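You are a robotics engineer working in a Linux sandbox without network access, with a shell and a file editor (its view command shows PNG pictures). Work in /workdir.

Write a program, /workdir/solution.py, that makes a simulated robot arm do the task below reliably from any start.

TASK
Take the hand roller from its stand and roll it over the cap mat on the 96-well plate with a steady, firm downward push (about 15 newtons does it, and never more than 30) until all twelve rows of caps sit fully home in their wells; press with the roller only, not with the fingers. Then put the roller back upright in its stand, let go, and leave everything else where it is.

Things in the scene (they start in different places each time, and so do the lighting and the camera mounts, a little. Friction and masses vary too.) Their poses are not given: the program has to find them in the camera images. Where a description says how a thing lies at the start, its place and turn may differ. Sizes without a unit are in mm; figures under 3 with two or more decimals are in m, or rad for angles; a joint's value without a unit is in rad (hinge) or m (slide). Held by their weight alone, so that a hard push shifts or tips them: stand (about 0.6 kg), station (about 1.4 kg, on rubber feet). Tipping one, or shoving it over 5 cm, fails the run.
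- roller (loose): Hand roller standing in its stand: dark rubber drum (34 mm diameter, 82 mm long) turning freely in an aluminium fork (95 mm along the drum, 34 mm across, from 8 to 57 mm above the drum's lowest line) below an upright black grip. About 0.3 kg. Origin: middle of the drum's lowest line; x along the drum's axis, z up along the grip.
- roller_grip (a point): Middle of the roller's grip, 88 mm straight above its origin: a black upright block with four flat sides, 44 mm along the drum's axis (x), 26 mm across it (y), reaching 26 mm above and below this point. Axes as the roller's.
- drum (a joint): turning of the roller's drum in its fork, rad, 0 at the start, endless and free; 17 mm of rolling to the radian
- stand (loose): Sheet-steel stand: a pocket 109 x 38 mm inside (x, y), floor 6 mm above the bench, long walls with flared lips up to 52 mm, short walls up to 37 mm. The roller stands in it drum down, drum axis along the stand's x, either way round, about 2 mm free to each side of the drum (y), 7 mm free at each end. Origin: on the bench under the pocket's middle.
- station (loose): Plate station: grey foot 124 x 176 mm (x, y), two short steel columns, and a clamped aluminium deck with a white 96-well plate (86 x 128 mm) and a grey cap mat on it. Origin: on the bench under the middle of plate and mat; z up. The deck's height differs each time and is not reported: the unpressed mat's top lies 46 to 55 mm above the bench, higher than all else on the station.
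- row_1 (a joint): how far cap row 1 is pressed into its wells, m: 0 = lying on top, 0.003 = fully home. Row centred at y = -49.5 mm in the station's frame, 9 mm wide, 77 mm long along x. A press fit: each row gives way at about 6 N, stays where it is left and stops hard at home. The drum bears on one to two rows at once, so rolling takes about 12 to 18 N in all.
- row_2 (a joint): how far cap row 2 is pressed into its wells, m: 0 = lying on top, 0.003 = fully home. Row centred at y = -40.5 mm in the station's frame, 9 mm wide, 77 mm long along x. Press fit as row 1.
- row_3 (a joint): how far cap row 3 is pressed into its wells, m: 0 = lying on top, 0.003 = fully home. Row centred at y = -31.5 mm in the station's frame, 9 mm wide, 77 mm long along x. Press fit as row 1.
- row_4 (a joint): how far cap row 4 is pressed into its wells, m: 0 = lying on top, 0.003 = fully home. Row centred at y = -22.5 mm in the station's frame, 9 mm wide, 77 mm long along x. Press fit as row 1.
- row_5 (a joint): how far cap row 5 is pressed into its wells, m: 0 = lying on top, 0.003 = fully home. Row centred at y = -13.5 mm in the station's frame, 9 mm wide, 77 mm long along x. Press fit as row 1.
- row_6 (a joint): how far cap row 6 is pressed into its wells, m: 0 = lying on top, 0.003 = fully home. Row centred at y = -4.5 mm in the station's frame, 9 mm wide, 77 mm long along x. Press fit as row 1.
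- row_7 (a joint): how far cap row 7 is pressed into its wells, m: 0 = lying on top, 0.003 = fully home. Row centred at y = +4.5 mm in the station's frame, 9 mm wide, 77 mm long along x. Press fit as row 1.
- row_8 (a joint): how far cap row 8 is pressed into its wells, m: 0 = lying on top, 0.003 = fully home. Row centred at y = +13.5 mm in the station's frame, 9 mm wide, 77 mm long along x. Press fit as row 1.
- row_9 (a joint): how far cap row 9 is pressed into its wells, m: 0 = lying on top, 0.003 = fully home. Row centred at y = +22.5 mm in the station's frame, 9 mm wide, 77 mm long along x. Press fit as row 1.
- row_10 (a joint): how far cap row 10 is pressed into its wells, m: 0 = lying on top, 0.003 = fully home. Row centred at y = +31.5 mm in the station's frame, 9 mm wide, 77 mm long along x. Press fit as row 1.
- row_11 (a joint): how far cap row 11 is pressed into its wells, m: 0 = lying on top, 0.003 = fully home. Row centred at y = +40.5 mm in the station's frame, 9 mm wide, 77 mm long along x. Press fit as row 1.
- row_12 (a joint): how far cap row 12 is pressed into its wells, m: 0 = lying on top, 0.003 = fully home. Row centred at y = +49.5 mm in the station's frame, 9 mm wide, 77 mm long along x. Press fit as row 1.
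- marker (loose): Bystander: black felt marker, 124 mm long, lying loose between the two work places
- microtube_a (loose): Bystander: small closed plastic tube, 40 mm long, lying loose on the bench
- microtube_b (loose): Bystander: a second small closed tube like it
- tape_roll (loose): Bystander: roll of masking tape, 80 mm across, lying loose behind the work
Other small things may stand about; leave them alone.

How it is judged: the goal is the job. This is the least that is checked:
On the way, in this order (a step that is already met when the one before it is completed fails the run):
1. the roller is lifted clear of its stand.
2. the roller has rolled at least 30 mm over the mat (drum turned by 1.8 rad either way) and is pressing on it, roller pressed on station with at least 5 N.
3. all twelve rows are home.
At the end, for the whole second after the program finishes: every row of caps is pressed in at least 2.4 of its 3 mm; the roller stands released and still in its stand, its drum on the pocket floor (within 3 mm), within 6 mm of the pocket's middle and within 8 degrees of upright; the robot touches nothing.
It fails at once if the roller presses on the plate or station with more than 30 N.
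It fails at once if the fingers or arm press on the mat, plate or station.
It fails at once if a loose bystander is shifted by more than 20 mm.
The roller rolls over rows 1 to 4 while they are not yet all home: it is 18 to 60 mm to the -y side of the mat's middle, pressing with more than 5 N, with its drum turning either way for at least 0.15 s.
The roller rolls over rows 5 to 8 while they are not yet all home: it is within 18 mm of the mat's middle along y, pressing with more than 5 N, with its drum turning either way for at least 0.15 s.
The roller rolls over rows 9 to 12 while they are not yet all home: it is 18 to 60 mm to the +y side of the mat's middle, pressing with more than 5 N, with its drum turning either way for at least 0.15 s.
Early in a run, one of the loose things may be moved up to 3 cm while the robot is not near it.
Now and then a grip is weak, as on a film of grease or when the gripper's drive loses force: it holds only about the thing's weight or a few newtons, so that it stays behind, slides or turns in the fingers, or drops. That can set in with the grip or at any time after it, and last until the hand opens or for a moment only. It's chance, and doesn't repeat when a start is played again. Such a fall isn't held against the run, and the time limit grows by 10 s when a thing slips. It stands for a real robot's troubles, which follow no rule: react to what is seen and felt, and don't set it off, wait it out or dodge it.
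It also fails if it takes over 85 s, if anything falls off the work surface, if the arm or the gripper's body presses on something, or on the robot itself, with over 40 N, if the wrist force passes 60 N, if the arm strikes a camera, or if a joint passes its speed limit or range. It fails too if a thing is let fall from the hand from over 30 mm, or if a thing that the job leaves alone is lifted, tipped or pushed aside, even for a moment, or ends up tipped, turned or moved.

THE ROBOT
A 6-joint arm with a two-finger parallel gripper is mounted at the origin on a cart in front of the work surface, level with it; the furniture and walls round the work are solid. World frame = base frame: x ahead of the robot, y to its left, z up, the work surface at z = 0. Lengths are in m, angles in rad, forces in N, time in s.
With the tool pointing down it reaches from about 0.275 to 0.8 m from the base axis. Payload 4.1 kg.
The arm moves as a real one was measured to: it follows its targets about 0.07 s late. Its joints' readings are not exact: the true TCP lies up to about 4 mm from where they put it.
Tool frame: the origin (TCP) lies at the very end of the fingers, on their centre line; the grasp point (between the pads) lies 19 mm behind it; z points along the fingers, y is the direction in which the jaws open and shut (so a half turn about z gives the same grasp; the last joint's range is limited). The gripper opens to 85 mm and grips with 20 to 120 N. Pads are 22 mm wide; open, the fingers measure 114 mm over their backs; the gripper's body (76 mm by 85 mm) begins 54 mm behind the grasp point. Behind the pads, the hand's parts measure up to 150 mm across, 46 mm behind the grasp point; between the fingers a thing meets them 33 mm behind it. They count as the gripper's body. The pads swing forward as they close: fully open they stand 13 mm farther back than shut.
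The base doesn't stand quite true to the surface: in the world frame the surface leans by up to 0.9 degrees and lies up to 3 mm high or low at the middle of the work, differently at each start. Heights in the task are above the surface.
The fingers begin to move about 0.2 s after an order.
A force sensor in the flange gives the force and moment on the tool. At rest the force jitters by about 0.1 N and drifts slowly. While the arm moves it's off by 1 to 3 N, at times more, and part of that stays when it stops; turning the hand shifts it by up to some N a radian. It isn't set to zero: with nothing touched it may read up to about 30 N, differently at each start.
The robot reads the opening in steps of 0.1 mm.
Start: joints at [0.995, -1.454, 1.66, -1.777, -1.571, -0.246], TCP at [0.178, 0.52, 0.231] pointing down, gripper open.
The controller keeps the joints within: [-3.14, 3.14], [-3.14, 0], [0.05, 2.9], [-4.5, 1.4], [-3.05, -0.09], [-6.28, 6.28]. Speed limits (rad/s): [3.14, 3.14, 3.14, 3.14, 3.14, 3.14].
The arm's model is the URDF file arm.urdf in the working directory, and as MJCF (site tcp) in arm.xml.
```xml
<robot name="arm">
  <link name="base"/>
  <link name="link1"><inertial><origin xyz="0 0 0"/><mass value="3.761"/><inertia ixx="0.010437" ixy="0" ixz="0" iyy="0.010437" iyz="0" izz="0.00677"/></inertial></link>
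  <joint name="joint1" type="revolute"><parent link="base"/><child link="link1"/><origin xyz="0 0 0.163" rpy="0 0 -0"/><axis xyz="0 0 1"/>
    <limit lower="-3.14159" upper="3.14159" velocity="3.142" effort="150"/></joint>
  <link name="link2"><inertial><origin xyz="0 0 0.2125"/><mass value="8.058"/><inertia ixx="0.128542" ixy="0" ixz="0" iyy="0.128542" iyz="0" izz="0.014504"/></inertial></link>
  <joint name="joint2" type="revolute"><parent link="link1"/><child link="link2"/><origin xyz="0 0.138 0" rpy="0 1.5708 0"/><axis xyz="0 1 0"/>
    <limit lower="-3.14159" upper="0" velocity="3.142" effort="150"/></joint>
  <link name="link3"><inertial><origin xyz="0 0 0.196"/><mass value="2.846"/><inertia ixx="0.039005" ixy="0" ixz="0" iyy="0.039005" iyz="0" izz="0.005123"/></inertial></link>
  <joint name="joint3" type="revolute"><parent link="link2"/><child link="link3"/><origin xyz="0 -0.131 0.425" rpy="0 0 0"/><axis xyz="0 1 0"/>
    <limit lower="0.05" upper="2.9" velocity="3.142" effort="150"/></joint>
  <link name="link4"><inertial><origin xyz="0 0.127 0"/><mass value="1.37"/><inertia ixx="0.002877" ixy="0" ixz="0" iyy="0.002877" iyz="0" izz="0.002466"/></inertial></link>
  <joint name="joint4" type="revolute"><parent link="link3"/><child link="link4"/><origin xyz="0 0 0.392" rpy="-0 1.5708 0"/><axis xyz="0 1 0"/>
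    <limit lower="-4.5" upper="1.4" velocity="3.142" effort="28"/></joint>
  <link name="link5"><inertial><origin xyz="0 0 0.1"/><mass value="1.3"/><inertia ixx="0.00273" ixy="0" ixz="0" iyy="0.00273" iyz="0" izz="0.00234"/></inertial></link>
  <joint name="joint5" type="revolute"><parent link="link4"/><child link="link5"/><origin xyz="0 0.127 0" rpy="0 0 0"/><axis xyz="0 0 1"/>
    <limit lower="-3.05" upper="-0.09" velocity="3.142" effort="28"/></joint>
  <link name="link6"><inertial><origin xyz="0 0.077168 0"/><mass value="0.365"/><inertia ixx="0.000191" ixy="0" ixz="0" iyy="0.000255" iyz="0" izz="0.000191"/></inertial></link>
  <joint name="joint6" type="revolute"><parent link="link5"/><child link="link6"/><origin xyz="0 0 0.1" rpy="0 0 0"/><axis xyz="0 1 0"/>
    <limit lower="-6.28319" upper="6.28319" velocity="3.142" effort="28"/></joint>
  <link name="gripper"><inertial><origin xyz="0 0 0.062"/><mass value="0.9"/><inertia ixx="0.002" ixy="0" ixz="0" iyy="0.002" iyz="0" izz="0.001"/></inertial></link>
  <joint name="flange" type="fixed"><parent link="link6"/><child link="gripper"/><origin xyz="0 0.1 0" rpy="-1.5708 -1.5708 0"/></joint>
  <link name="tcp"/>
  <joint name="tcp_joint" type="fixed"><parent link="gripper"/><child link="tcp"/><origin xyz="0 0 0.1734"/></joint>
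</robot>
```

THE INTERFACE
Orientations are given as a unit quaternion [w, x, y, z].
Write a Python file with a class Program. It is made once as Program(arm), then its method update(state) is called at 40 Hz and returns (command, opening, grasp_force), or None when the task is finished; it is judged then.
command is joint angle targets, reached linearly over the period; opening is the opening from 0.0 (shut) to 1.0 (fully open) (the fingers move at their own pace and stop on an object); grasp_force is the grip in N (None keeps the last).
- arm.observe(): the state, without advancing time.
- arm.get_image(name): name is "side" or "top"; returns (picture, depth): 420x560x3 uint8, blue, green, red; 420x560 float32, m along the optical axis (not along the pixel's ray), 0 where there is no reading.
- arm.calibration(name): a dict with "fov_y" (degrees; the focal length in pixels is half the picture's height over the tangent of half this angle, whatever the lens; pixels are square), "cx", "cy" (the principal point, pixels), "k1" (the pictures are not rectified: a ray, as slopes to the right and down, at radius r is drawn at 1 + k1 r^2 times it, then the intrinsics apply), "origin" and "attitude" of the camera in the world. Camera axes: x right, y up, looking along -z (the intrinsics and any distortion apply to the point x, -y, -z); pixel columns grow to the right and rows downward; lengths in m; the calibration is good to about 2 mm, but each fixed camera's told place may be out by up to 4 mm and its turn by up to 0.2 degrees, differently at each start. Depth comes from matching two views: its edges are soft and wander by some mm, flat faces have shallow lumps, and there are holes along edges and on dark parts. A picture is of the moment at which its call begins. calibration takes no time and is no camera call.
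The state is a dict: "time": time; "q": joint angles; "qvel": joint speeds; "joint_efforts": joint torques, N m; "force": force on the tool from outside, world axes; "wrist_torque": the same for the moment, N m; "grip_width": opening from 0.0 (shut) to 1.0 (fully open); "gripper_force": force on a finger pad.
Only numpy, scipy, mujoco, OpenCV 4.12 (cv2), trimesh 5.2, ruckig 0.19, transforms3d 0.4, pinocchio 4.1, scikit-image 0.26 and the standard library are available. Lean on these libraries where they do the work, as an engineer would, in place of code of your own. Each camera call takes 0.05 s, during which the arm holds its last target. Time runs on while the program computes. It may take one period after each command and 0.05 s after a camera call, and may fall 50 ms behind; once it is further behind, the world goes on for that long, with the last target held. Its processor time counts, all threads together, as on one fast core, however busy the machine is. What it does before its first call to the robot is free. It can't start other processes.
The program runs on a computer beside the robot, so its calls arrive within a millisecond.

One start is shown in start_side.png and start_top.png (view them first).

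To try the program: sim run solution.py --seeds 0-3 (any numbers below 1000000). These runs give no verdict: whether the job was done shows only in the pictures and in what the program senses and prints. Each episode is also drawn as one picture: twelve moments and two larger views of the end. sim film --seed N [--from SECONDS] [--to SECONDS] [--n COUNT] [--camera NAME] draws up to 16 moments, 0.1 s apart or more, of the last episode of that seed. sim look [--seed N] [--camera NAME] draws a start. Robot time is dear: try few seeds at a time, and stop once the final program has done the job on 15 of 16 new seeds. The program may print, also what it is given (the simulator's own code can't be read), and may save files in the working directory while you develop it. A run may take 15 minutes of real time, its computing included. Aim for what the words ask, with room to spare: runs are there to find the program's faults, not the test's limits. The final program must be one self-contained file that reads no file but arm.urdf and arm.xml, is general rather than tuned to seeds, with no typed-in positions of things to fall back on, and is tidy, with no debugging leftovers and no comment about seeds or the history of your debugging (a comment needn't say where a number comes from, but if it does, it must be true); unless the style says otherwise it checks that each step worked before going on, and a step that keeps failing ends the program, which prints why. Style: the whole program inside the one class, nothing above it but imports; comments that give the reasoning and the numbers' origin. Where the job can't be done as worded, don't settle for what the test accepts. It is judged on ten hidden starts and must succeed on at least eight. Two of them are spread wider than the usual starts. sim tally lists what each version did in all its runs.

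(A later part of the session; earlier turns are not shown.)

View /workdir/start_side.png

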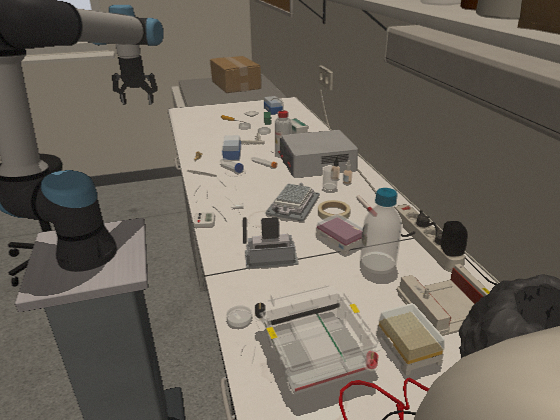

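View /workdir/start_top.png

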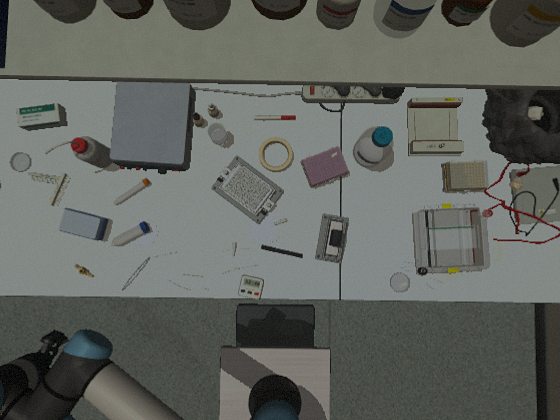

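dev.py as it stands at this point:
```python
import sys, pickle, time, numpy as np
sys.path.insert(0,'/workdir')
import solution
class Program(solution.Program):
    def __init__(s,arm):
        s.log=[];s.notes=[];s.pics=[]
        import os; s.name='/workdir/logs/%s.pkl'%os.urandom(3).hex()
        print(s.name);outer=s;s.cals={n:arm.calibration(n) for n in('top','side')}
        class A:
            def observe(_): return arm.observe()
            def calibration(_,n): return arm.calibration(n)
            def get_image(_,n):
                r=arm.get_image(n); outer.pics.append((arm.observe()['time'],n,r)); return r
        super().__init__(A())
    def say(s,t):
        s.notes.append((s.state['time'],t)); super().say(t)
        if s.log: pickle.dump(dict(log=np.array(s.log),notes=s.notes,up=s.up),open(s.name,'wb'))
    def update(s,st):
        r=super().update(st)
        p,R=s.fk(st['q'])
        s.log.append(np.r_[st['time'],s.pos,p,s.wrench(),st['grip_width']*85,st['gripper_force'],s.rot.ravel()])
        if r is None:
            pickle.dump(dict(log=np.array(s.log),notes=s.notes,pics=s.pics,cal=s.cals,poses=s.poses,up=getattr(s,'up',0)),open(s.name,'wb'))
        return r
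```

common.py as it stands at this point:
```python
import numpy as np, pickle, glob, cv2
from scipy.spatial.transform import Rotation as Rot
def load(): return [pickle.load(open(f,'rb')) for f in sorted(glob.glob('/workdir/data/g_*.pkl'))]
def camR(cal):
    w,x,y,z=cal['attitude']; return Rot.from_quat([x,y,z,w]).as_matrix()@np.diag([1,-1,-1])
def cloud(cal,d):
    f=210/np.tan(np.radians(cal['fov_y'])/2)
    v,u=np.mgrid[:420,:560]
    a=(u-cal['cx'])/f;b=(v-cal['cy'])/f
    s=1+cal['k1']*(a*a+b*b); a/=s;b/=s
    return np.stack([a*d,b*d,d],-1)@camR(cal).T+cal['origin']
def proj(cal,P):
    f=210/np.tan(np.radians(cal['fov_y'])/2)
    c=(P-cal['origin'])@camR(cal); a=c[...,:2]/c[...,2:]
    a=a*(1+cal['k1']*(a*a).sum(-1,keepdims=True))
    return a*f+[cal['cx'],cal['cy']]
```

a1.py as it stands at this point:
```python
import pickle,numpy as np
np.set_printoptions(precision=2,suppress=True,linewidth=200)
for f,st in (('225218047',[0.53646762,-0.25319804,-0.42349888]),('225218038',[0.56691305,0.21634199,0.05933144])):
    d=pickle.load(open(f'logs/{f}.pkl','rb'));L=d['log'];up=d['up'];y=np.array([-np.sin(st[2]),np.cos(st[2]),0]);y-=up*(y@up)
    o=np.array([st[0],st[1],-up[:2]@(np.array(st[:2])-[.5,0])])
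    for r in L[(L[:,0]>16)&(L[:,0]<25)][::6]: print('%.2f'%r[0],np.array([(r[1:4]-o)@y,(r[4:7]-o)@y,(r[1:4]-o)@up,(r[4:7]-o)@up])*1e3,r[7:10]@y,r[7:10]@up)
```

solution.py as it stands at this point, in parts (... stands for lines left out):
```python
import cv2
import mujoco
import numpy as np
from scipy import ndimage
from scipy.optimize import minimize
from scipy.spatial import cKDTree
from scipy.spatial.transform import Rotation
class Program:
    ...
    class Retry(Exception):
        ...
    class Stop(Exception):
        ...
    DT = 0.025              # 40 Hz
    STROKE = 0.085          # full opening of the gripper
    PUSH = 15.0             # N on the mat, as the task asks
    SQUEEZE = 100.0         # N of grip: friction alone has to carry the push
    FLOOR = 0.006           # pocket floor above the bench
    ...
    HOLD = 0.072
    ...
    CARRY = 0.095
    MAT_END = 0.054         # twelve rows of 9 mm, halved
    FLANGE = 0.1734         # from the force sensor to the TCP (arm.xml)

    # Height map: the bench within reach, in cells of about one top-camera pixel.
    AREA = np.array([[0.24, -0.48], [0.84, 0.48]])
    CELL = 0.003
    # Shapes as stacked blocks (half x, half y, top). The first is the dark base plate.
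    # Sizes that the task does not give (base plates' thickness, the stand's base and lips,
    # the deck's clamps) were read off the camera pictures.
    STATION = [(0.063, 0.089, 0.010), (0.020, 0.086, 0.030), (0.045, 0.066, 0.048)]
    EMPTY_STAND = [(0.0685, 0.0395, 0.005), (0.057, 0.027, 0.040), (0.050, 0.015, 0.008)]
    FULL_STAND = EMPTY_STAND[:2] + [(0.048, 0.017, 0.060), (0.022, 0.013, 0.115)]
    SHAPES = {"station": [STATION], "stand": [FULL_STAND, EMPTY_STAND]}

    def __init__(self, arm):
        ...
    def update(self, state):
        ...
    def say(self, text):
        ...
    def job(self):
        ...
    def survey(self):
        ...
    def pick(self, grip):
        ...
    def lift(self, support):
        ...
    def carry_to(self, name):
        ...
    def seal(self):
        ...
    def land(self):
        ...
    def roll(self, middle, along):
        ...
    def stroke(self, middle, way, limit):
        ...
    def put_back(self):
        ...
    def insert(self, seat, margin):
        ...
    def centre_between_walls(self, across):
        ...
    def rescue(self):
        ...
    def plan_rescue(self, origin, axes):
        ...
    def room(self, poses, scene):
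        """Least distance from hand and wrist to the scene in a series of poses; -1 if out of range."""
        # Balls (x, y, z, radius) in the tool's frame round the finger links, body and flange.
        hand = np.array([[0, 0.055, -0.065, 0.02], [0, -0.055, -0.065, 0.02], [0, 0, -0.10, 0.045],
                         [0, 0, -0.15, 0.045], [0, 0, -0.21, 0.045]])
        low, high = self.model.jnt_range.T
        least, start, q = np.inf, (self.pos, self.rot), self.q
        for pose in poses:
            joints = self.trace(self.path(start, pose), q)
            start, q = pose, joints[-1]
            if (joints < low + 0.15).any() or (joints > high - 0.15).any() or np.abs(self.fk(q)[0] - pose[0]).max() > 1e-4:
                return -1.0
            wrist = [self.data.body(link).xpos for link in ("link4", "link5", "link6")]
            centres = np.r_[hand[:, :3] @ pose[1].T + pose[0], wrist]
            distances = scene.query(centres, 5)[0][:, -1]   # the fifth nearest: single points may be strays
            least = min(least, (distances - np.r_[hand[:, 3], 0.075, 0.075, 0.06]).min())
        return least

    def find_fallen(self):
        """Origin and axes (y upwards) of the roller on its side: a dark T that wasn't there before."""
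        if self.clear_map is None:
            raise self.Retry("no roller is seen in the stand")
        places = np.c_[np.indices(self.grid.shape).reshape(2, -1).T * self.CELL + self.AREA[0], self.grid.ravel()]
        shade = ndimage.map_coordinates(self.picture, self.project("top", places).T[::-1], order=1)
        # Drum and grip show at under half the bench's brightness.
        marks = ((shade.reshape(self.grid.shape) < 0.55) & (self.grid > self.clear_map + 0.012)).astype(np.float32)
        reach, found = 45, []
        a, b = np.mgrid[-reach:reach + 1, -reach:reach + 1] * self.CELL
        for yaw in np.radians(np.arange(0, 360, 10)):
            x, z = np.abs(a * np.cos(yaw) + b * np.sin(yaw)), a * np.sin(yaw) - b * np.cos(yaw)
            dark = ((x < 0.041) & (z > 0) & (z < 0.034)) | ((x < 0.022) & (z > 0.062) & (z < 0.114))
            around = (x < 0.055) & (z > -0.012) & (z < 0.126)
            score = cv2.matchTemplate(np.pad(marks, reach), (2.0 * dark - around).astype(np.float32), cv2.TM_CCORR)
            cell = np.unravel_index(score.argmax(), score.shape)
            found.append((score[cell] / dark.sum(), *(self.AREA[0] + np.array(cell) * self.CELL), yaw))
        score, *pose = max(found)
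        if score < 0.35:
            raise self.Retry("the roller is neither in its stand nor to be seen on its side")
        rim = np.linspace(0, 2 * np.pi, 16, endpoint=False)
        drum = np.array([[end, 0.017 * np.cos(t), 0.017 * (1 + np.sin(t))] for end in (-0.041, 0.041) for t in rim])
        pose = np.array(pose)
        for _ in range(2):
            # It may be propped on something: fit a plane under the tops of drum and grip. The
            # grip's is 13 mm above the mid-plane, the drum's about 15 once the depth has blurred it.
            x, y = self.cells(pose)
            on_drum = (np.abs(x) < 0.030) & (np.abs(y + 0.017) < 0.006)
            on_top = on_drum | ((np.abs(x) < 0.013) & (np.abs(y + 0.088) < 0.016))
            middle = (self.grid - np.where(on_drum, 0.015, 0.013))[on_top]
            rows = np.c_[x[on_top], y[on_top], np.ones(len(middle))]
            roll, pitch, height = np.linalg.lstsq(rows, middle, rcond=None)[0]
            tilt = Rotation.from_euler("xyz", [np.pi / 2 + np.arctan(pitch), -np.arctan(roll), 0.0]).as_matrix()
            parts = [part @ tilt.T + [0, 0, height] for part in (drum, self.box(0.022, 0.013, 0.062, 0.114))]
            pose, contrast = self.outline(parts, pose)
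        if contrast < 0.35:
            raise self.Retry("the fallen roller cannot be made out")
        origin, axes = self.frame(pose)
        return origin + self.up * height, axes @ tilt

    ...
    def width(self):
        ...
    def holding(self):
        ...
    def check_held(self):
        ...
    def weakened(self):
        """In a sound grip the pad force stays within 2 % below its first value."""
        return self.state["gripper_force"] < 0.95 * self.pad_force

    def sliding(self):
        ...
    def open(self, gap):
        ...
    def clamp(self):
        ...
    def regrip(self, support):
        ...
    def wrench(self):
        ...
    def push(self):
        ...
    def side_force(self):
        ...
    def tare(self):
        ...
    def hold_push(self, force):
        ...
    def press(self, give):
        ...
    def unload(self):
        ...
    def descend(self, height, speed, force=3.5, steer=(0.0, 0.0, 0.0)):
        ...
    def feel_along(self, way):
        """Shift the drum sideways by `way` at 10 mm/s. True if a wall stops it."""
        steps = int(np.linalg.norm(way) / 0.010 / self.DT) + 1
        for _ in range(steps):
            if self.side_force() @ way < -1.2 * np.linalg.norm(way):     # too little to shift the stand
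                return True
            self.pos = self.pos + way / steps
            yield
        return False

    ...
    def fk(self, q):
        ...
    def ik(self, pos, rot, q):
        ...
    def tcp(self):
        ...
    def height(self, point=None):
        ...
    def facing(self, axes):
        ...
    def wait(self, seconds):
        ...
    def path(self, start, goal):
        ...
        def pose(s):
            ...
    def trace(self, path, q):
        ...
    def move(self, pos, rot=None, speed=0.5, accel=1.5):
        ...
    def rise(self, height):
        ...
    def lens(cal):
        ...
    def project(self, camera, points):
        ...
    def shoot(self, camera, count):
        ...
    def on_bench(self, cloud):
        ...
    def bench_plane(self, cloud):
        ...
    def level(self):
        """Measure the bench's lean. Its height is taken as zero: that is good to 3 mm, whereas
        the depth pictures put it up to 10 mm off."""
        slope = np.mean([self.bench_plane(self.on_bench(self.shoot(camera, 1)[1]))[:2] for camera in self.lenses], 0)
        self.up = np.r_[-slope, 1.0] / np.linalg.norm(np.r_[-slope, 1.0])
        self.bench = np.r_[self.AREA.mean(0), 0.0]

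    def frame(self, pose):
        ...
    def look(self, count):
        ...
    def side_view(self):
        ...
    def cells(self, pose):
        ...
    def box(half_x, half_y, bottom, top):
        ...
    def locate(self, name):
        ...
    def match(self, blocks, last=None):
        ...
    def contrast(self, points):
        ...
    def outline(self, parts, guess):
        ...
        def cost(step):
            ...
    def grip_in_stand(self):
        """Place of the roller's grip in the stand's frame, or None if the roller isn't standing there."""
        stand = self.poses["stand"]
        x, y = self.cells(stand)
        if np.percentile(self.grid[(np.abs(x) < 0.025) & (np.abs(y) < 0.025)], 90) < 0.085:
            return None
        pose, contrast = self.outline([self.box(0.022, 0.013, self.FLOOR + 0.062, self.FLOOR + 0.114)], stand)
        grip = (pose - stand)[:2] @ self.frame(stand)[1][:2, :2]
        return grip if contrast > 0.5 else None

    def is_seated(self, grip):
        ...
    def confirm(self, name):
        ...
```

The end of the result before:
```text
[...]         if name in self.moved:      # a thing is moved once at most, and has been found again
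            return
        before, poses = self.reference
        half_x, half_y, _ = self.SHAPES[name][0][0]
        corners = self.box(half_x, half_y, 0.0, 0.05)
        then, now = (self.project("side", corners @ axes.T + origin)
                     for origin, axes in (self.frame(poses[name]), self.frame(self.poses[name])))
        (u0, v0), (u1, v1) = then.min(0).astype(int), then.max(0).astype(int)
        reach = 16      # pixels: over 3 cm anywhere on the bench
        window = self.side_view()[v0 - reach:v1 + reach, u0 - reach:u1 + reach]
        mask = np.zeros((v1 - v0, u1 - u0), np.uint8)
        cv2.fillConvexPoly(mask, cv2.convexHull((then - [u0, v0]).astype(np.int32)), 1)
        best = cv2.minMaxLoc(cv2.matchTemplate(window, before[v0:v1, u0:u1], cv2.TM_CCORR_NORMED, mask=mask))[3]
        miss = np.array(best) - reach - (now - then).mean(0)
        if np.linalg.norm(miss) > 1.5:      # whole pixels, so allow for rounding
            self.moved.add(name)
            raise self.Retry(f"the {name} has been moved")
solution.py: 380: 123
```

```bash
cd /workdir; python3 - <<'E'
s=open('solution.py').read()
def sub(a,b):
    global s
    assert s.count(a)==1,(a,s.count(a)); s=s.replace(a,b)
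sub('''        if np.percentile(self.grid[(np.abs(x) < 0.025) & (np.abs(y) < 0.025)], 90) < 0.085:''','''        # The black grip may give no depth at all, but then the fork's top (63 mm) fills the gap.
        if np.percentile(self.grid[(np.abs(x) < 0.025) & (np.abs(y) < 0.025)], 90) < 0.055:''')
sub('''            if (joints < low + 0.15).any() or (joints > high - 0.15).any() or np.abs(self.fk(q)[0] - pose[0]).max() > 1e-4:
''','''            reached = np.abs(self.fk(q)[0] - pose[0]).max() < 1e-4
            if not reached or (joints < low + 0.15).any() or (joints > high - 0.15).any():
''')
sub("# too little to shift the stand","# a fifth of the stand's weight")
sub("Drum and grip show at under half the bench's brightness.","Drum and grip show at no more than about half the bench's brightness.")
sub("the depth pictures put it up to 10 mm off","the depth pictures put it up to about 10 mm off")
sub('''    # Sizes that the task does not give (base plates' thickness, the stand's base and lips,
    # the deck's clamps) were read off the camera pictures.''','''    # The base plates' outlines were fitted to the camera pictures; the other blocks are the
    # task's sizes or rough estimates, and serve only to find the rough place.''')
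sub('"""In a sound grip the pad force stays within 2 % below its first value."""','"""In a sound grip the pad force falls less than 2 % below its first value."""')
open('solution.py','w').write(s)
import pickle,re,numpy as np
for f in ['70d513','ad8ae9','861863','eb6391','867fe2','e7f233','5649fc']:
    L=pickle.load(open(f'logs/{f}.pkl','rb'))['log'];g=L[:,14];i=np.where(g>90)[0];h=g[i[0]+8:i[-1]-36];print(f,'%.3f'%(h.min()/h[0]))
E
sim run solution.py --seeds 1000-1007 | tee r2.txt
```

```text
70d513 1.000
ad8ae9 1.000
861863 1.000
eb6391 1.000
867fe2 1.000
e7f233 1.000
5649fc 1.000
seed 1000: ran (40.81 s, 1.51 s of it while the program computed)
  peaks (forces smoothed over 0.04 s; joint_speed as a share of its limit): {'wrist_N': 16.29, 'joint_speed': 0.62}
  printed:
      2.2 s  station at [ 0.52   0.181 -0.547]
      2.2 s  stand at [ 0.485 -0.111  0.226]
      8.6 s  the grip has given way: taking hold again
     12.8 s  roller lifted
     16.2 s  on the mat, +3.7 mm from the height expected
     24.7 s  mat's ends felt at 51.0 and -55.2 mm
     29.1 s  checking pass: largest bump 0.32 N
     36.0 s  in the stand, +2.7 mm from the height expected
     39.0 s  done: mat sealed, roller in its stand, grip [0.1 1.2] mm off centre
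seed 1001: ran (38.88 s, 1.76 s of it while the program computed)
  peaks (forces smoothed over 0.04 s; joint_speed as a share of its limit): {'wrist_N': 16.66, 'joint_speed': 0.56}
  printed:
      1.9 s  station at [ 0.564 -0.236  0.308]
      1.9 s  stand at [ 0.519  0.095 -0.367]
      9.0 s  roller lifted
     12.8 s  on the mat, +2.7 mm from the height expected
     22.3 s  mat's ends felt at 52.9 and -54.0 mm
     26.7 s  checking pass: largest bump 0.29 N
     33.9 s  in the stand, +0.0 mm from the height expected
     37.0 s  done: mat sealed, roller in its stand, grip [-0.6 -1.9] mm off centre
seed 1002: ran (39.6 s, 1.77 s of it while the program computed)
  peaks (forces smoothed over 0.04 s; joint_speed as a share of its limit): {'wrist_N': 16.87, 'joint_speed': 0.57}
  printed:
      2.6 s  station at [ 0.468  0.159 -0.069]
      2.6 s  stand at [ 0.405 -0.259 -0.34 ]
      5.8 s  station at [ 0.49   0.159 -0.071]
      9.6 s  roller lifted
     13.6 s  on the mat, +0.3 mm from the height expected
     22.8 s  mat's ends felt at 55.6 and -51.5 mm
     27.1 s  checking pass: largest bump 0.38 N
     34.7 s  in the stand, -1.5 mm from the height expected
     37.7 s  done: mat sealed, roller in its stand, grip [ 0.1 -1.6] mm off centre
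seed 1003: ran (42.77 s, 2.12 s of it while the program computed)
  peaks (forces smoothed over 0.04 s; joint_speed as a share of its limit): {'wrist_N': 17.34, 'joint_speed': 0.46}
  printed:
      1.8 s  station at [ 0.525 -0.179  0.034]
      1.8 s  stand at [0.437 0.238 0.089]
      4.9 s  station at [ 0.538 -0.205  0.035]
      8.7 s  roller lifted
     10.7 s  the station has been moved: looking again
     16.7 s  on the mat, +1.7 mm from the height expected
     25.9 s  mat's ends felt at 55.5 and -51.2 mm
     30.3 s  checking pass: largest bump 0.41 N
     37.9 s  in the stand, +0.0 mm from the height expected
     40.9 s  done: mat sealed, roller in its stand, grip [0.1 2.6] mm off centre
seed 1004: ran (38.48 s, 1.66 s of it while the program computed)
  peaks (forces smoothed over 0.04 s; joint_speed as a share of its limit): {'wrist_N': 17.01, 'joint_speed': 0.53}
  printed:
      1.8 s  station at [ 0.39  -0.223 -0.015]
      8.8 s  roller lifted
     12.7 s  on the mat, +0.6 mm from the height expected
     22.2 s  mat's ends felt at 54.6 and -52.0 mm
     26.6 s  checking pass: largest bump 0.36 N
     33.6 s  in the stand, +0.2 mm from the height expected
     36.6 s  done: mat sealed, roller in its stand, grip [-0.3 -2.3] mm off centre
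seed 1005: ran (41.93 s, 2.01 s of it while the program computed)
  peaks (forces smoothed over 0.04 s; joint_speed as a share of its limit): {'wrist_N': 16.88, 'joint_speed': 0.53}
  printed:
      1.8 s  station at [ 0.436 -0.135 -0.101]
      1.8 s  stand at [0.592 0.127 0.003]
      5.2 s  station at [ 0.414 -0.154 -0.099]
      9.2 s  roller lifted
     10.8 s  the station has been moved: looking again
     11.8 s  station at [ 0.416 -0.135 -0.1  ]
     15.9 s  on the mat, -0.0 mm from the height expected
     25.4 s  mat's ends felt at 54.2 and -52.8 mm
     29.8 s  checking pass: largest bump 0.34 N
     36.8 s  in the stand, -1.4 mm from the height expected
     40.0 s  done: mat sealed, roller in its stand, grip [-3.7 -2.9] mm off centre
seed 1006: ran (39.86 s, 1.63 s of it while the program computed)
  peaks (forces smoothed over 0.04 s; joint_speed as a share of its limit): {'wrist_N': 17.0, 'joint_speed': 0.57}
  printed:
      2.5 s  station at [ 0.457  0.158 -0.293]
      2.5 s  stand at [ 0.441 -0.246 -0.128]
      9.6 s  roller lifted
     13.8 s  on the mat, +0.6 mm from the height expected
     23.1 s  mat's ends felt at 53.3 and -53.7 mm
     27.5 s  checking pass: largest bump 0.38 N
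     35.0 s  in the stand, -1.5 mm from the height expected
     38.0 s  done: mat sealed, roller in its stand, grip [0.3 1.5] mm off centre
seed 1007: ran (39.02 s, 1.74 s of it while the program computed)
  peaks (forces smoothed over 0.04 s; joint_speed as a share of its limit): {'wrist_N': 16.99, 'joint_speed': 0.55}
  printed:
      2.2 s  station at [ 0.533  0.197 -0.572]
      2.2 s  stand at [ 0.495 -0.07  -0.272]
      5.5 s  station at [ 0.547  0.186 -0.572]
      9.4 s  roller lifted
     13.0 s  on the mat, +0.6 mm from the height expected
     22.8 s  mat's ends felt at 54.6 and -51.7 mm
     27.2 s  checking pass: largest bump 0.31 N
     34.2 s  in the stand, -1.5 mm from the height expected
     37.2 s  done: mat sealed, roller in its stand, grip [-0.5 -1.2] mm off centre
seed 1000 drawn, picture: /workdir/pics/film_63_1000.png
seed 1001 drawn, picture: /workdir/pics/film_63_1001.png
seed 1002 drawn, picture: /workdir/pics/film_63_1002.png
seed 1003 drawn, picture: /workdir/pics/film_63_1003.png
seed 1004 drawn, picture: /workdir/pics/film_63_1004.png
seed 1005 drawn, picture: /workdir/pics/film_63_1005.png
seed 1006 drawn, picture: /workdir/pics/film_63_1006.png
seed 1007 drawn, picture: /workdir/pics/film_63_1007.png
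8 run
```

View /workdir/pics/film_63_1005.png

```bash
cd /workdir; sim run dev.py --seeds 1005 | tee r3.txt; f=$(grep -o 'logs/[0-9a-f]*' r3.txt | cut -d/ -f2); python3 - $f <<'E'
import sys;from common import *
d=pickle.load(open(f'logs/{sys.argv[1]}.pkl','rb'));T=[p for p in d['pics'] if p[1]=='top'];print([round(p[0],1) for p in T])
t=[cv2.resize(T[i][2][0][140:310,180:400],None,fx=4,fy=4,interpolation=cv2.INTER_CUBIC) for i in(2,4,-3,-1)]
cv2.imwrite('pics/z.png',np.vstack([np.hstack(t[:2]),np.hstack(t[2:])]))
E
```

View /workdir/pics/z.png

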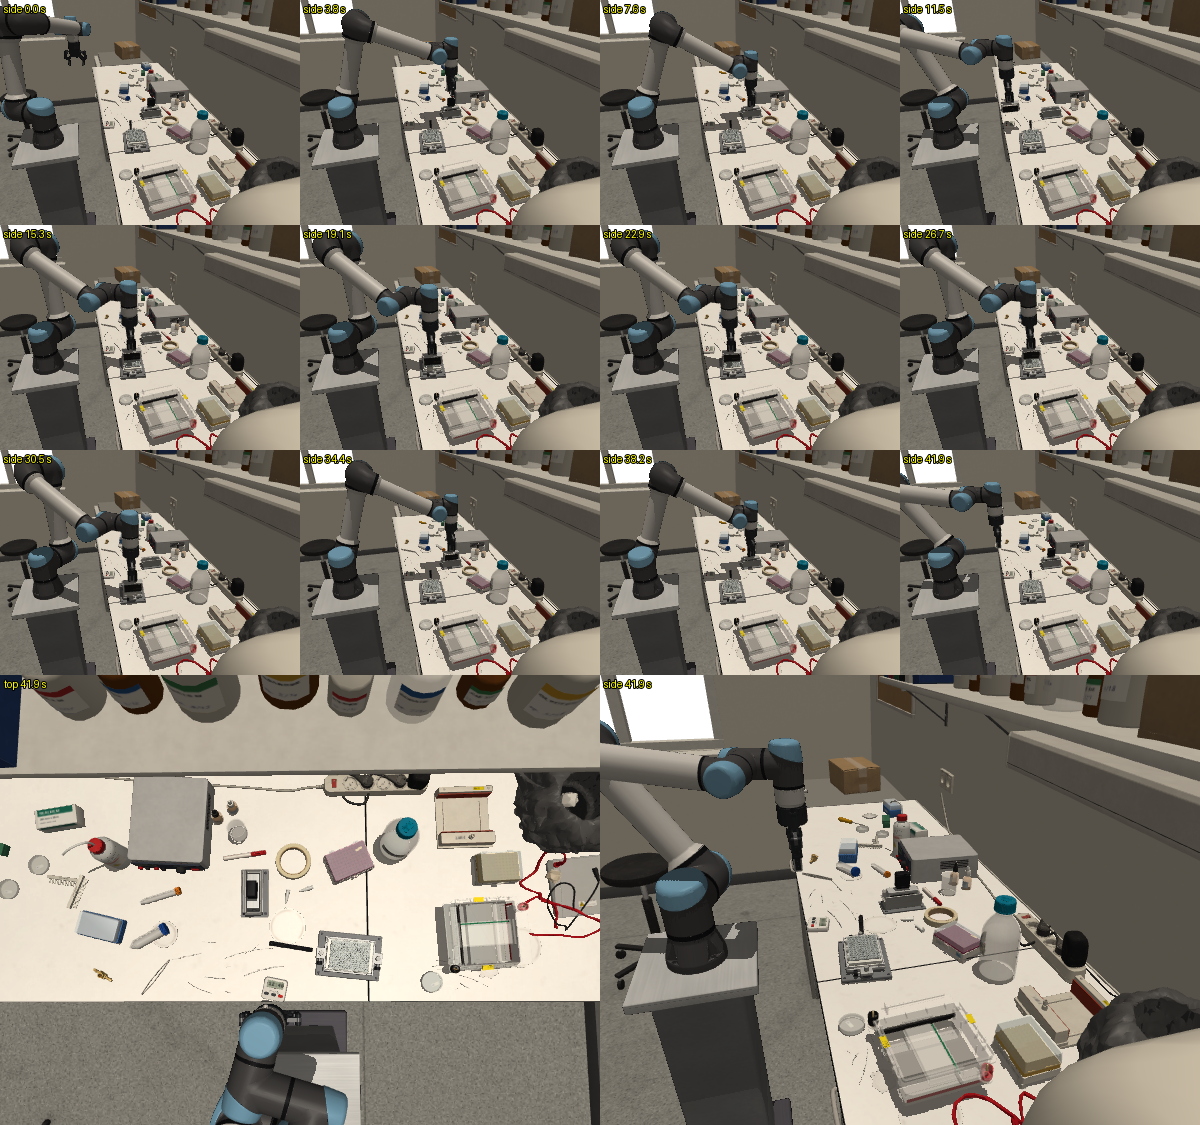

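```text
seed 1005: ran (48.47 s, 2.29 s of it while the program computed)
  peaks (forces smoothed over 0.04 s; joint_speed as a share of its limit): {'wrist_N': 17.28, 'joint_speed': 0.54}
  printed:
    /workdir/logs/bb1324.pkl
      1.8 s  station at [ 0.436 -0.135 -0.1  ]
      1.8 s  stand at [0.592 0.127 0.003]
      5.3 s  station at [ 0.414 -0.154 -0.099]
      8.9 s  the grip has given way: taking hold again
     13.3 s  roller lifted
     14.8 s  the station has been moved: looking again
     15.9 s  station at [ 0.416 -0.135 -0.1  ]
     19.9 s  on the mat, +0.6 mm from the height expected
     29.0 s  mat's ends felt at 52.7 and -54.2 mm
     33.4 s  checking pass: largest bump 0.29 N
     38.2 s  in the stand, +31.9 mm from the height expected
     43.3 s  in the stand, +0.1 mm from the height expected
     46.5 s  done: mat sealed, roller in its stand, grip [-3.8 -0.2] mm off centre
seed 1005 drawn, picture: /workdir/pics/film_64_1005.png
1 run
[0.1, 0.1, 1.8, 1.9, 5.4, 5.4, 15.9, 16.0, 33.7, 33.7, 46.6, 46.6]
```

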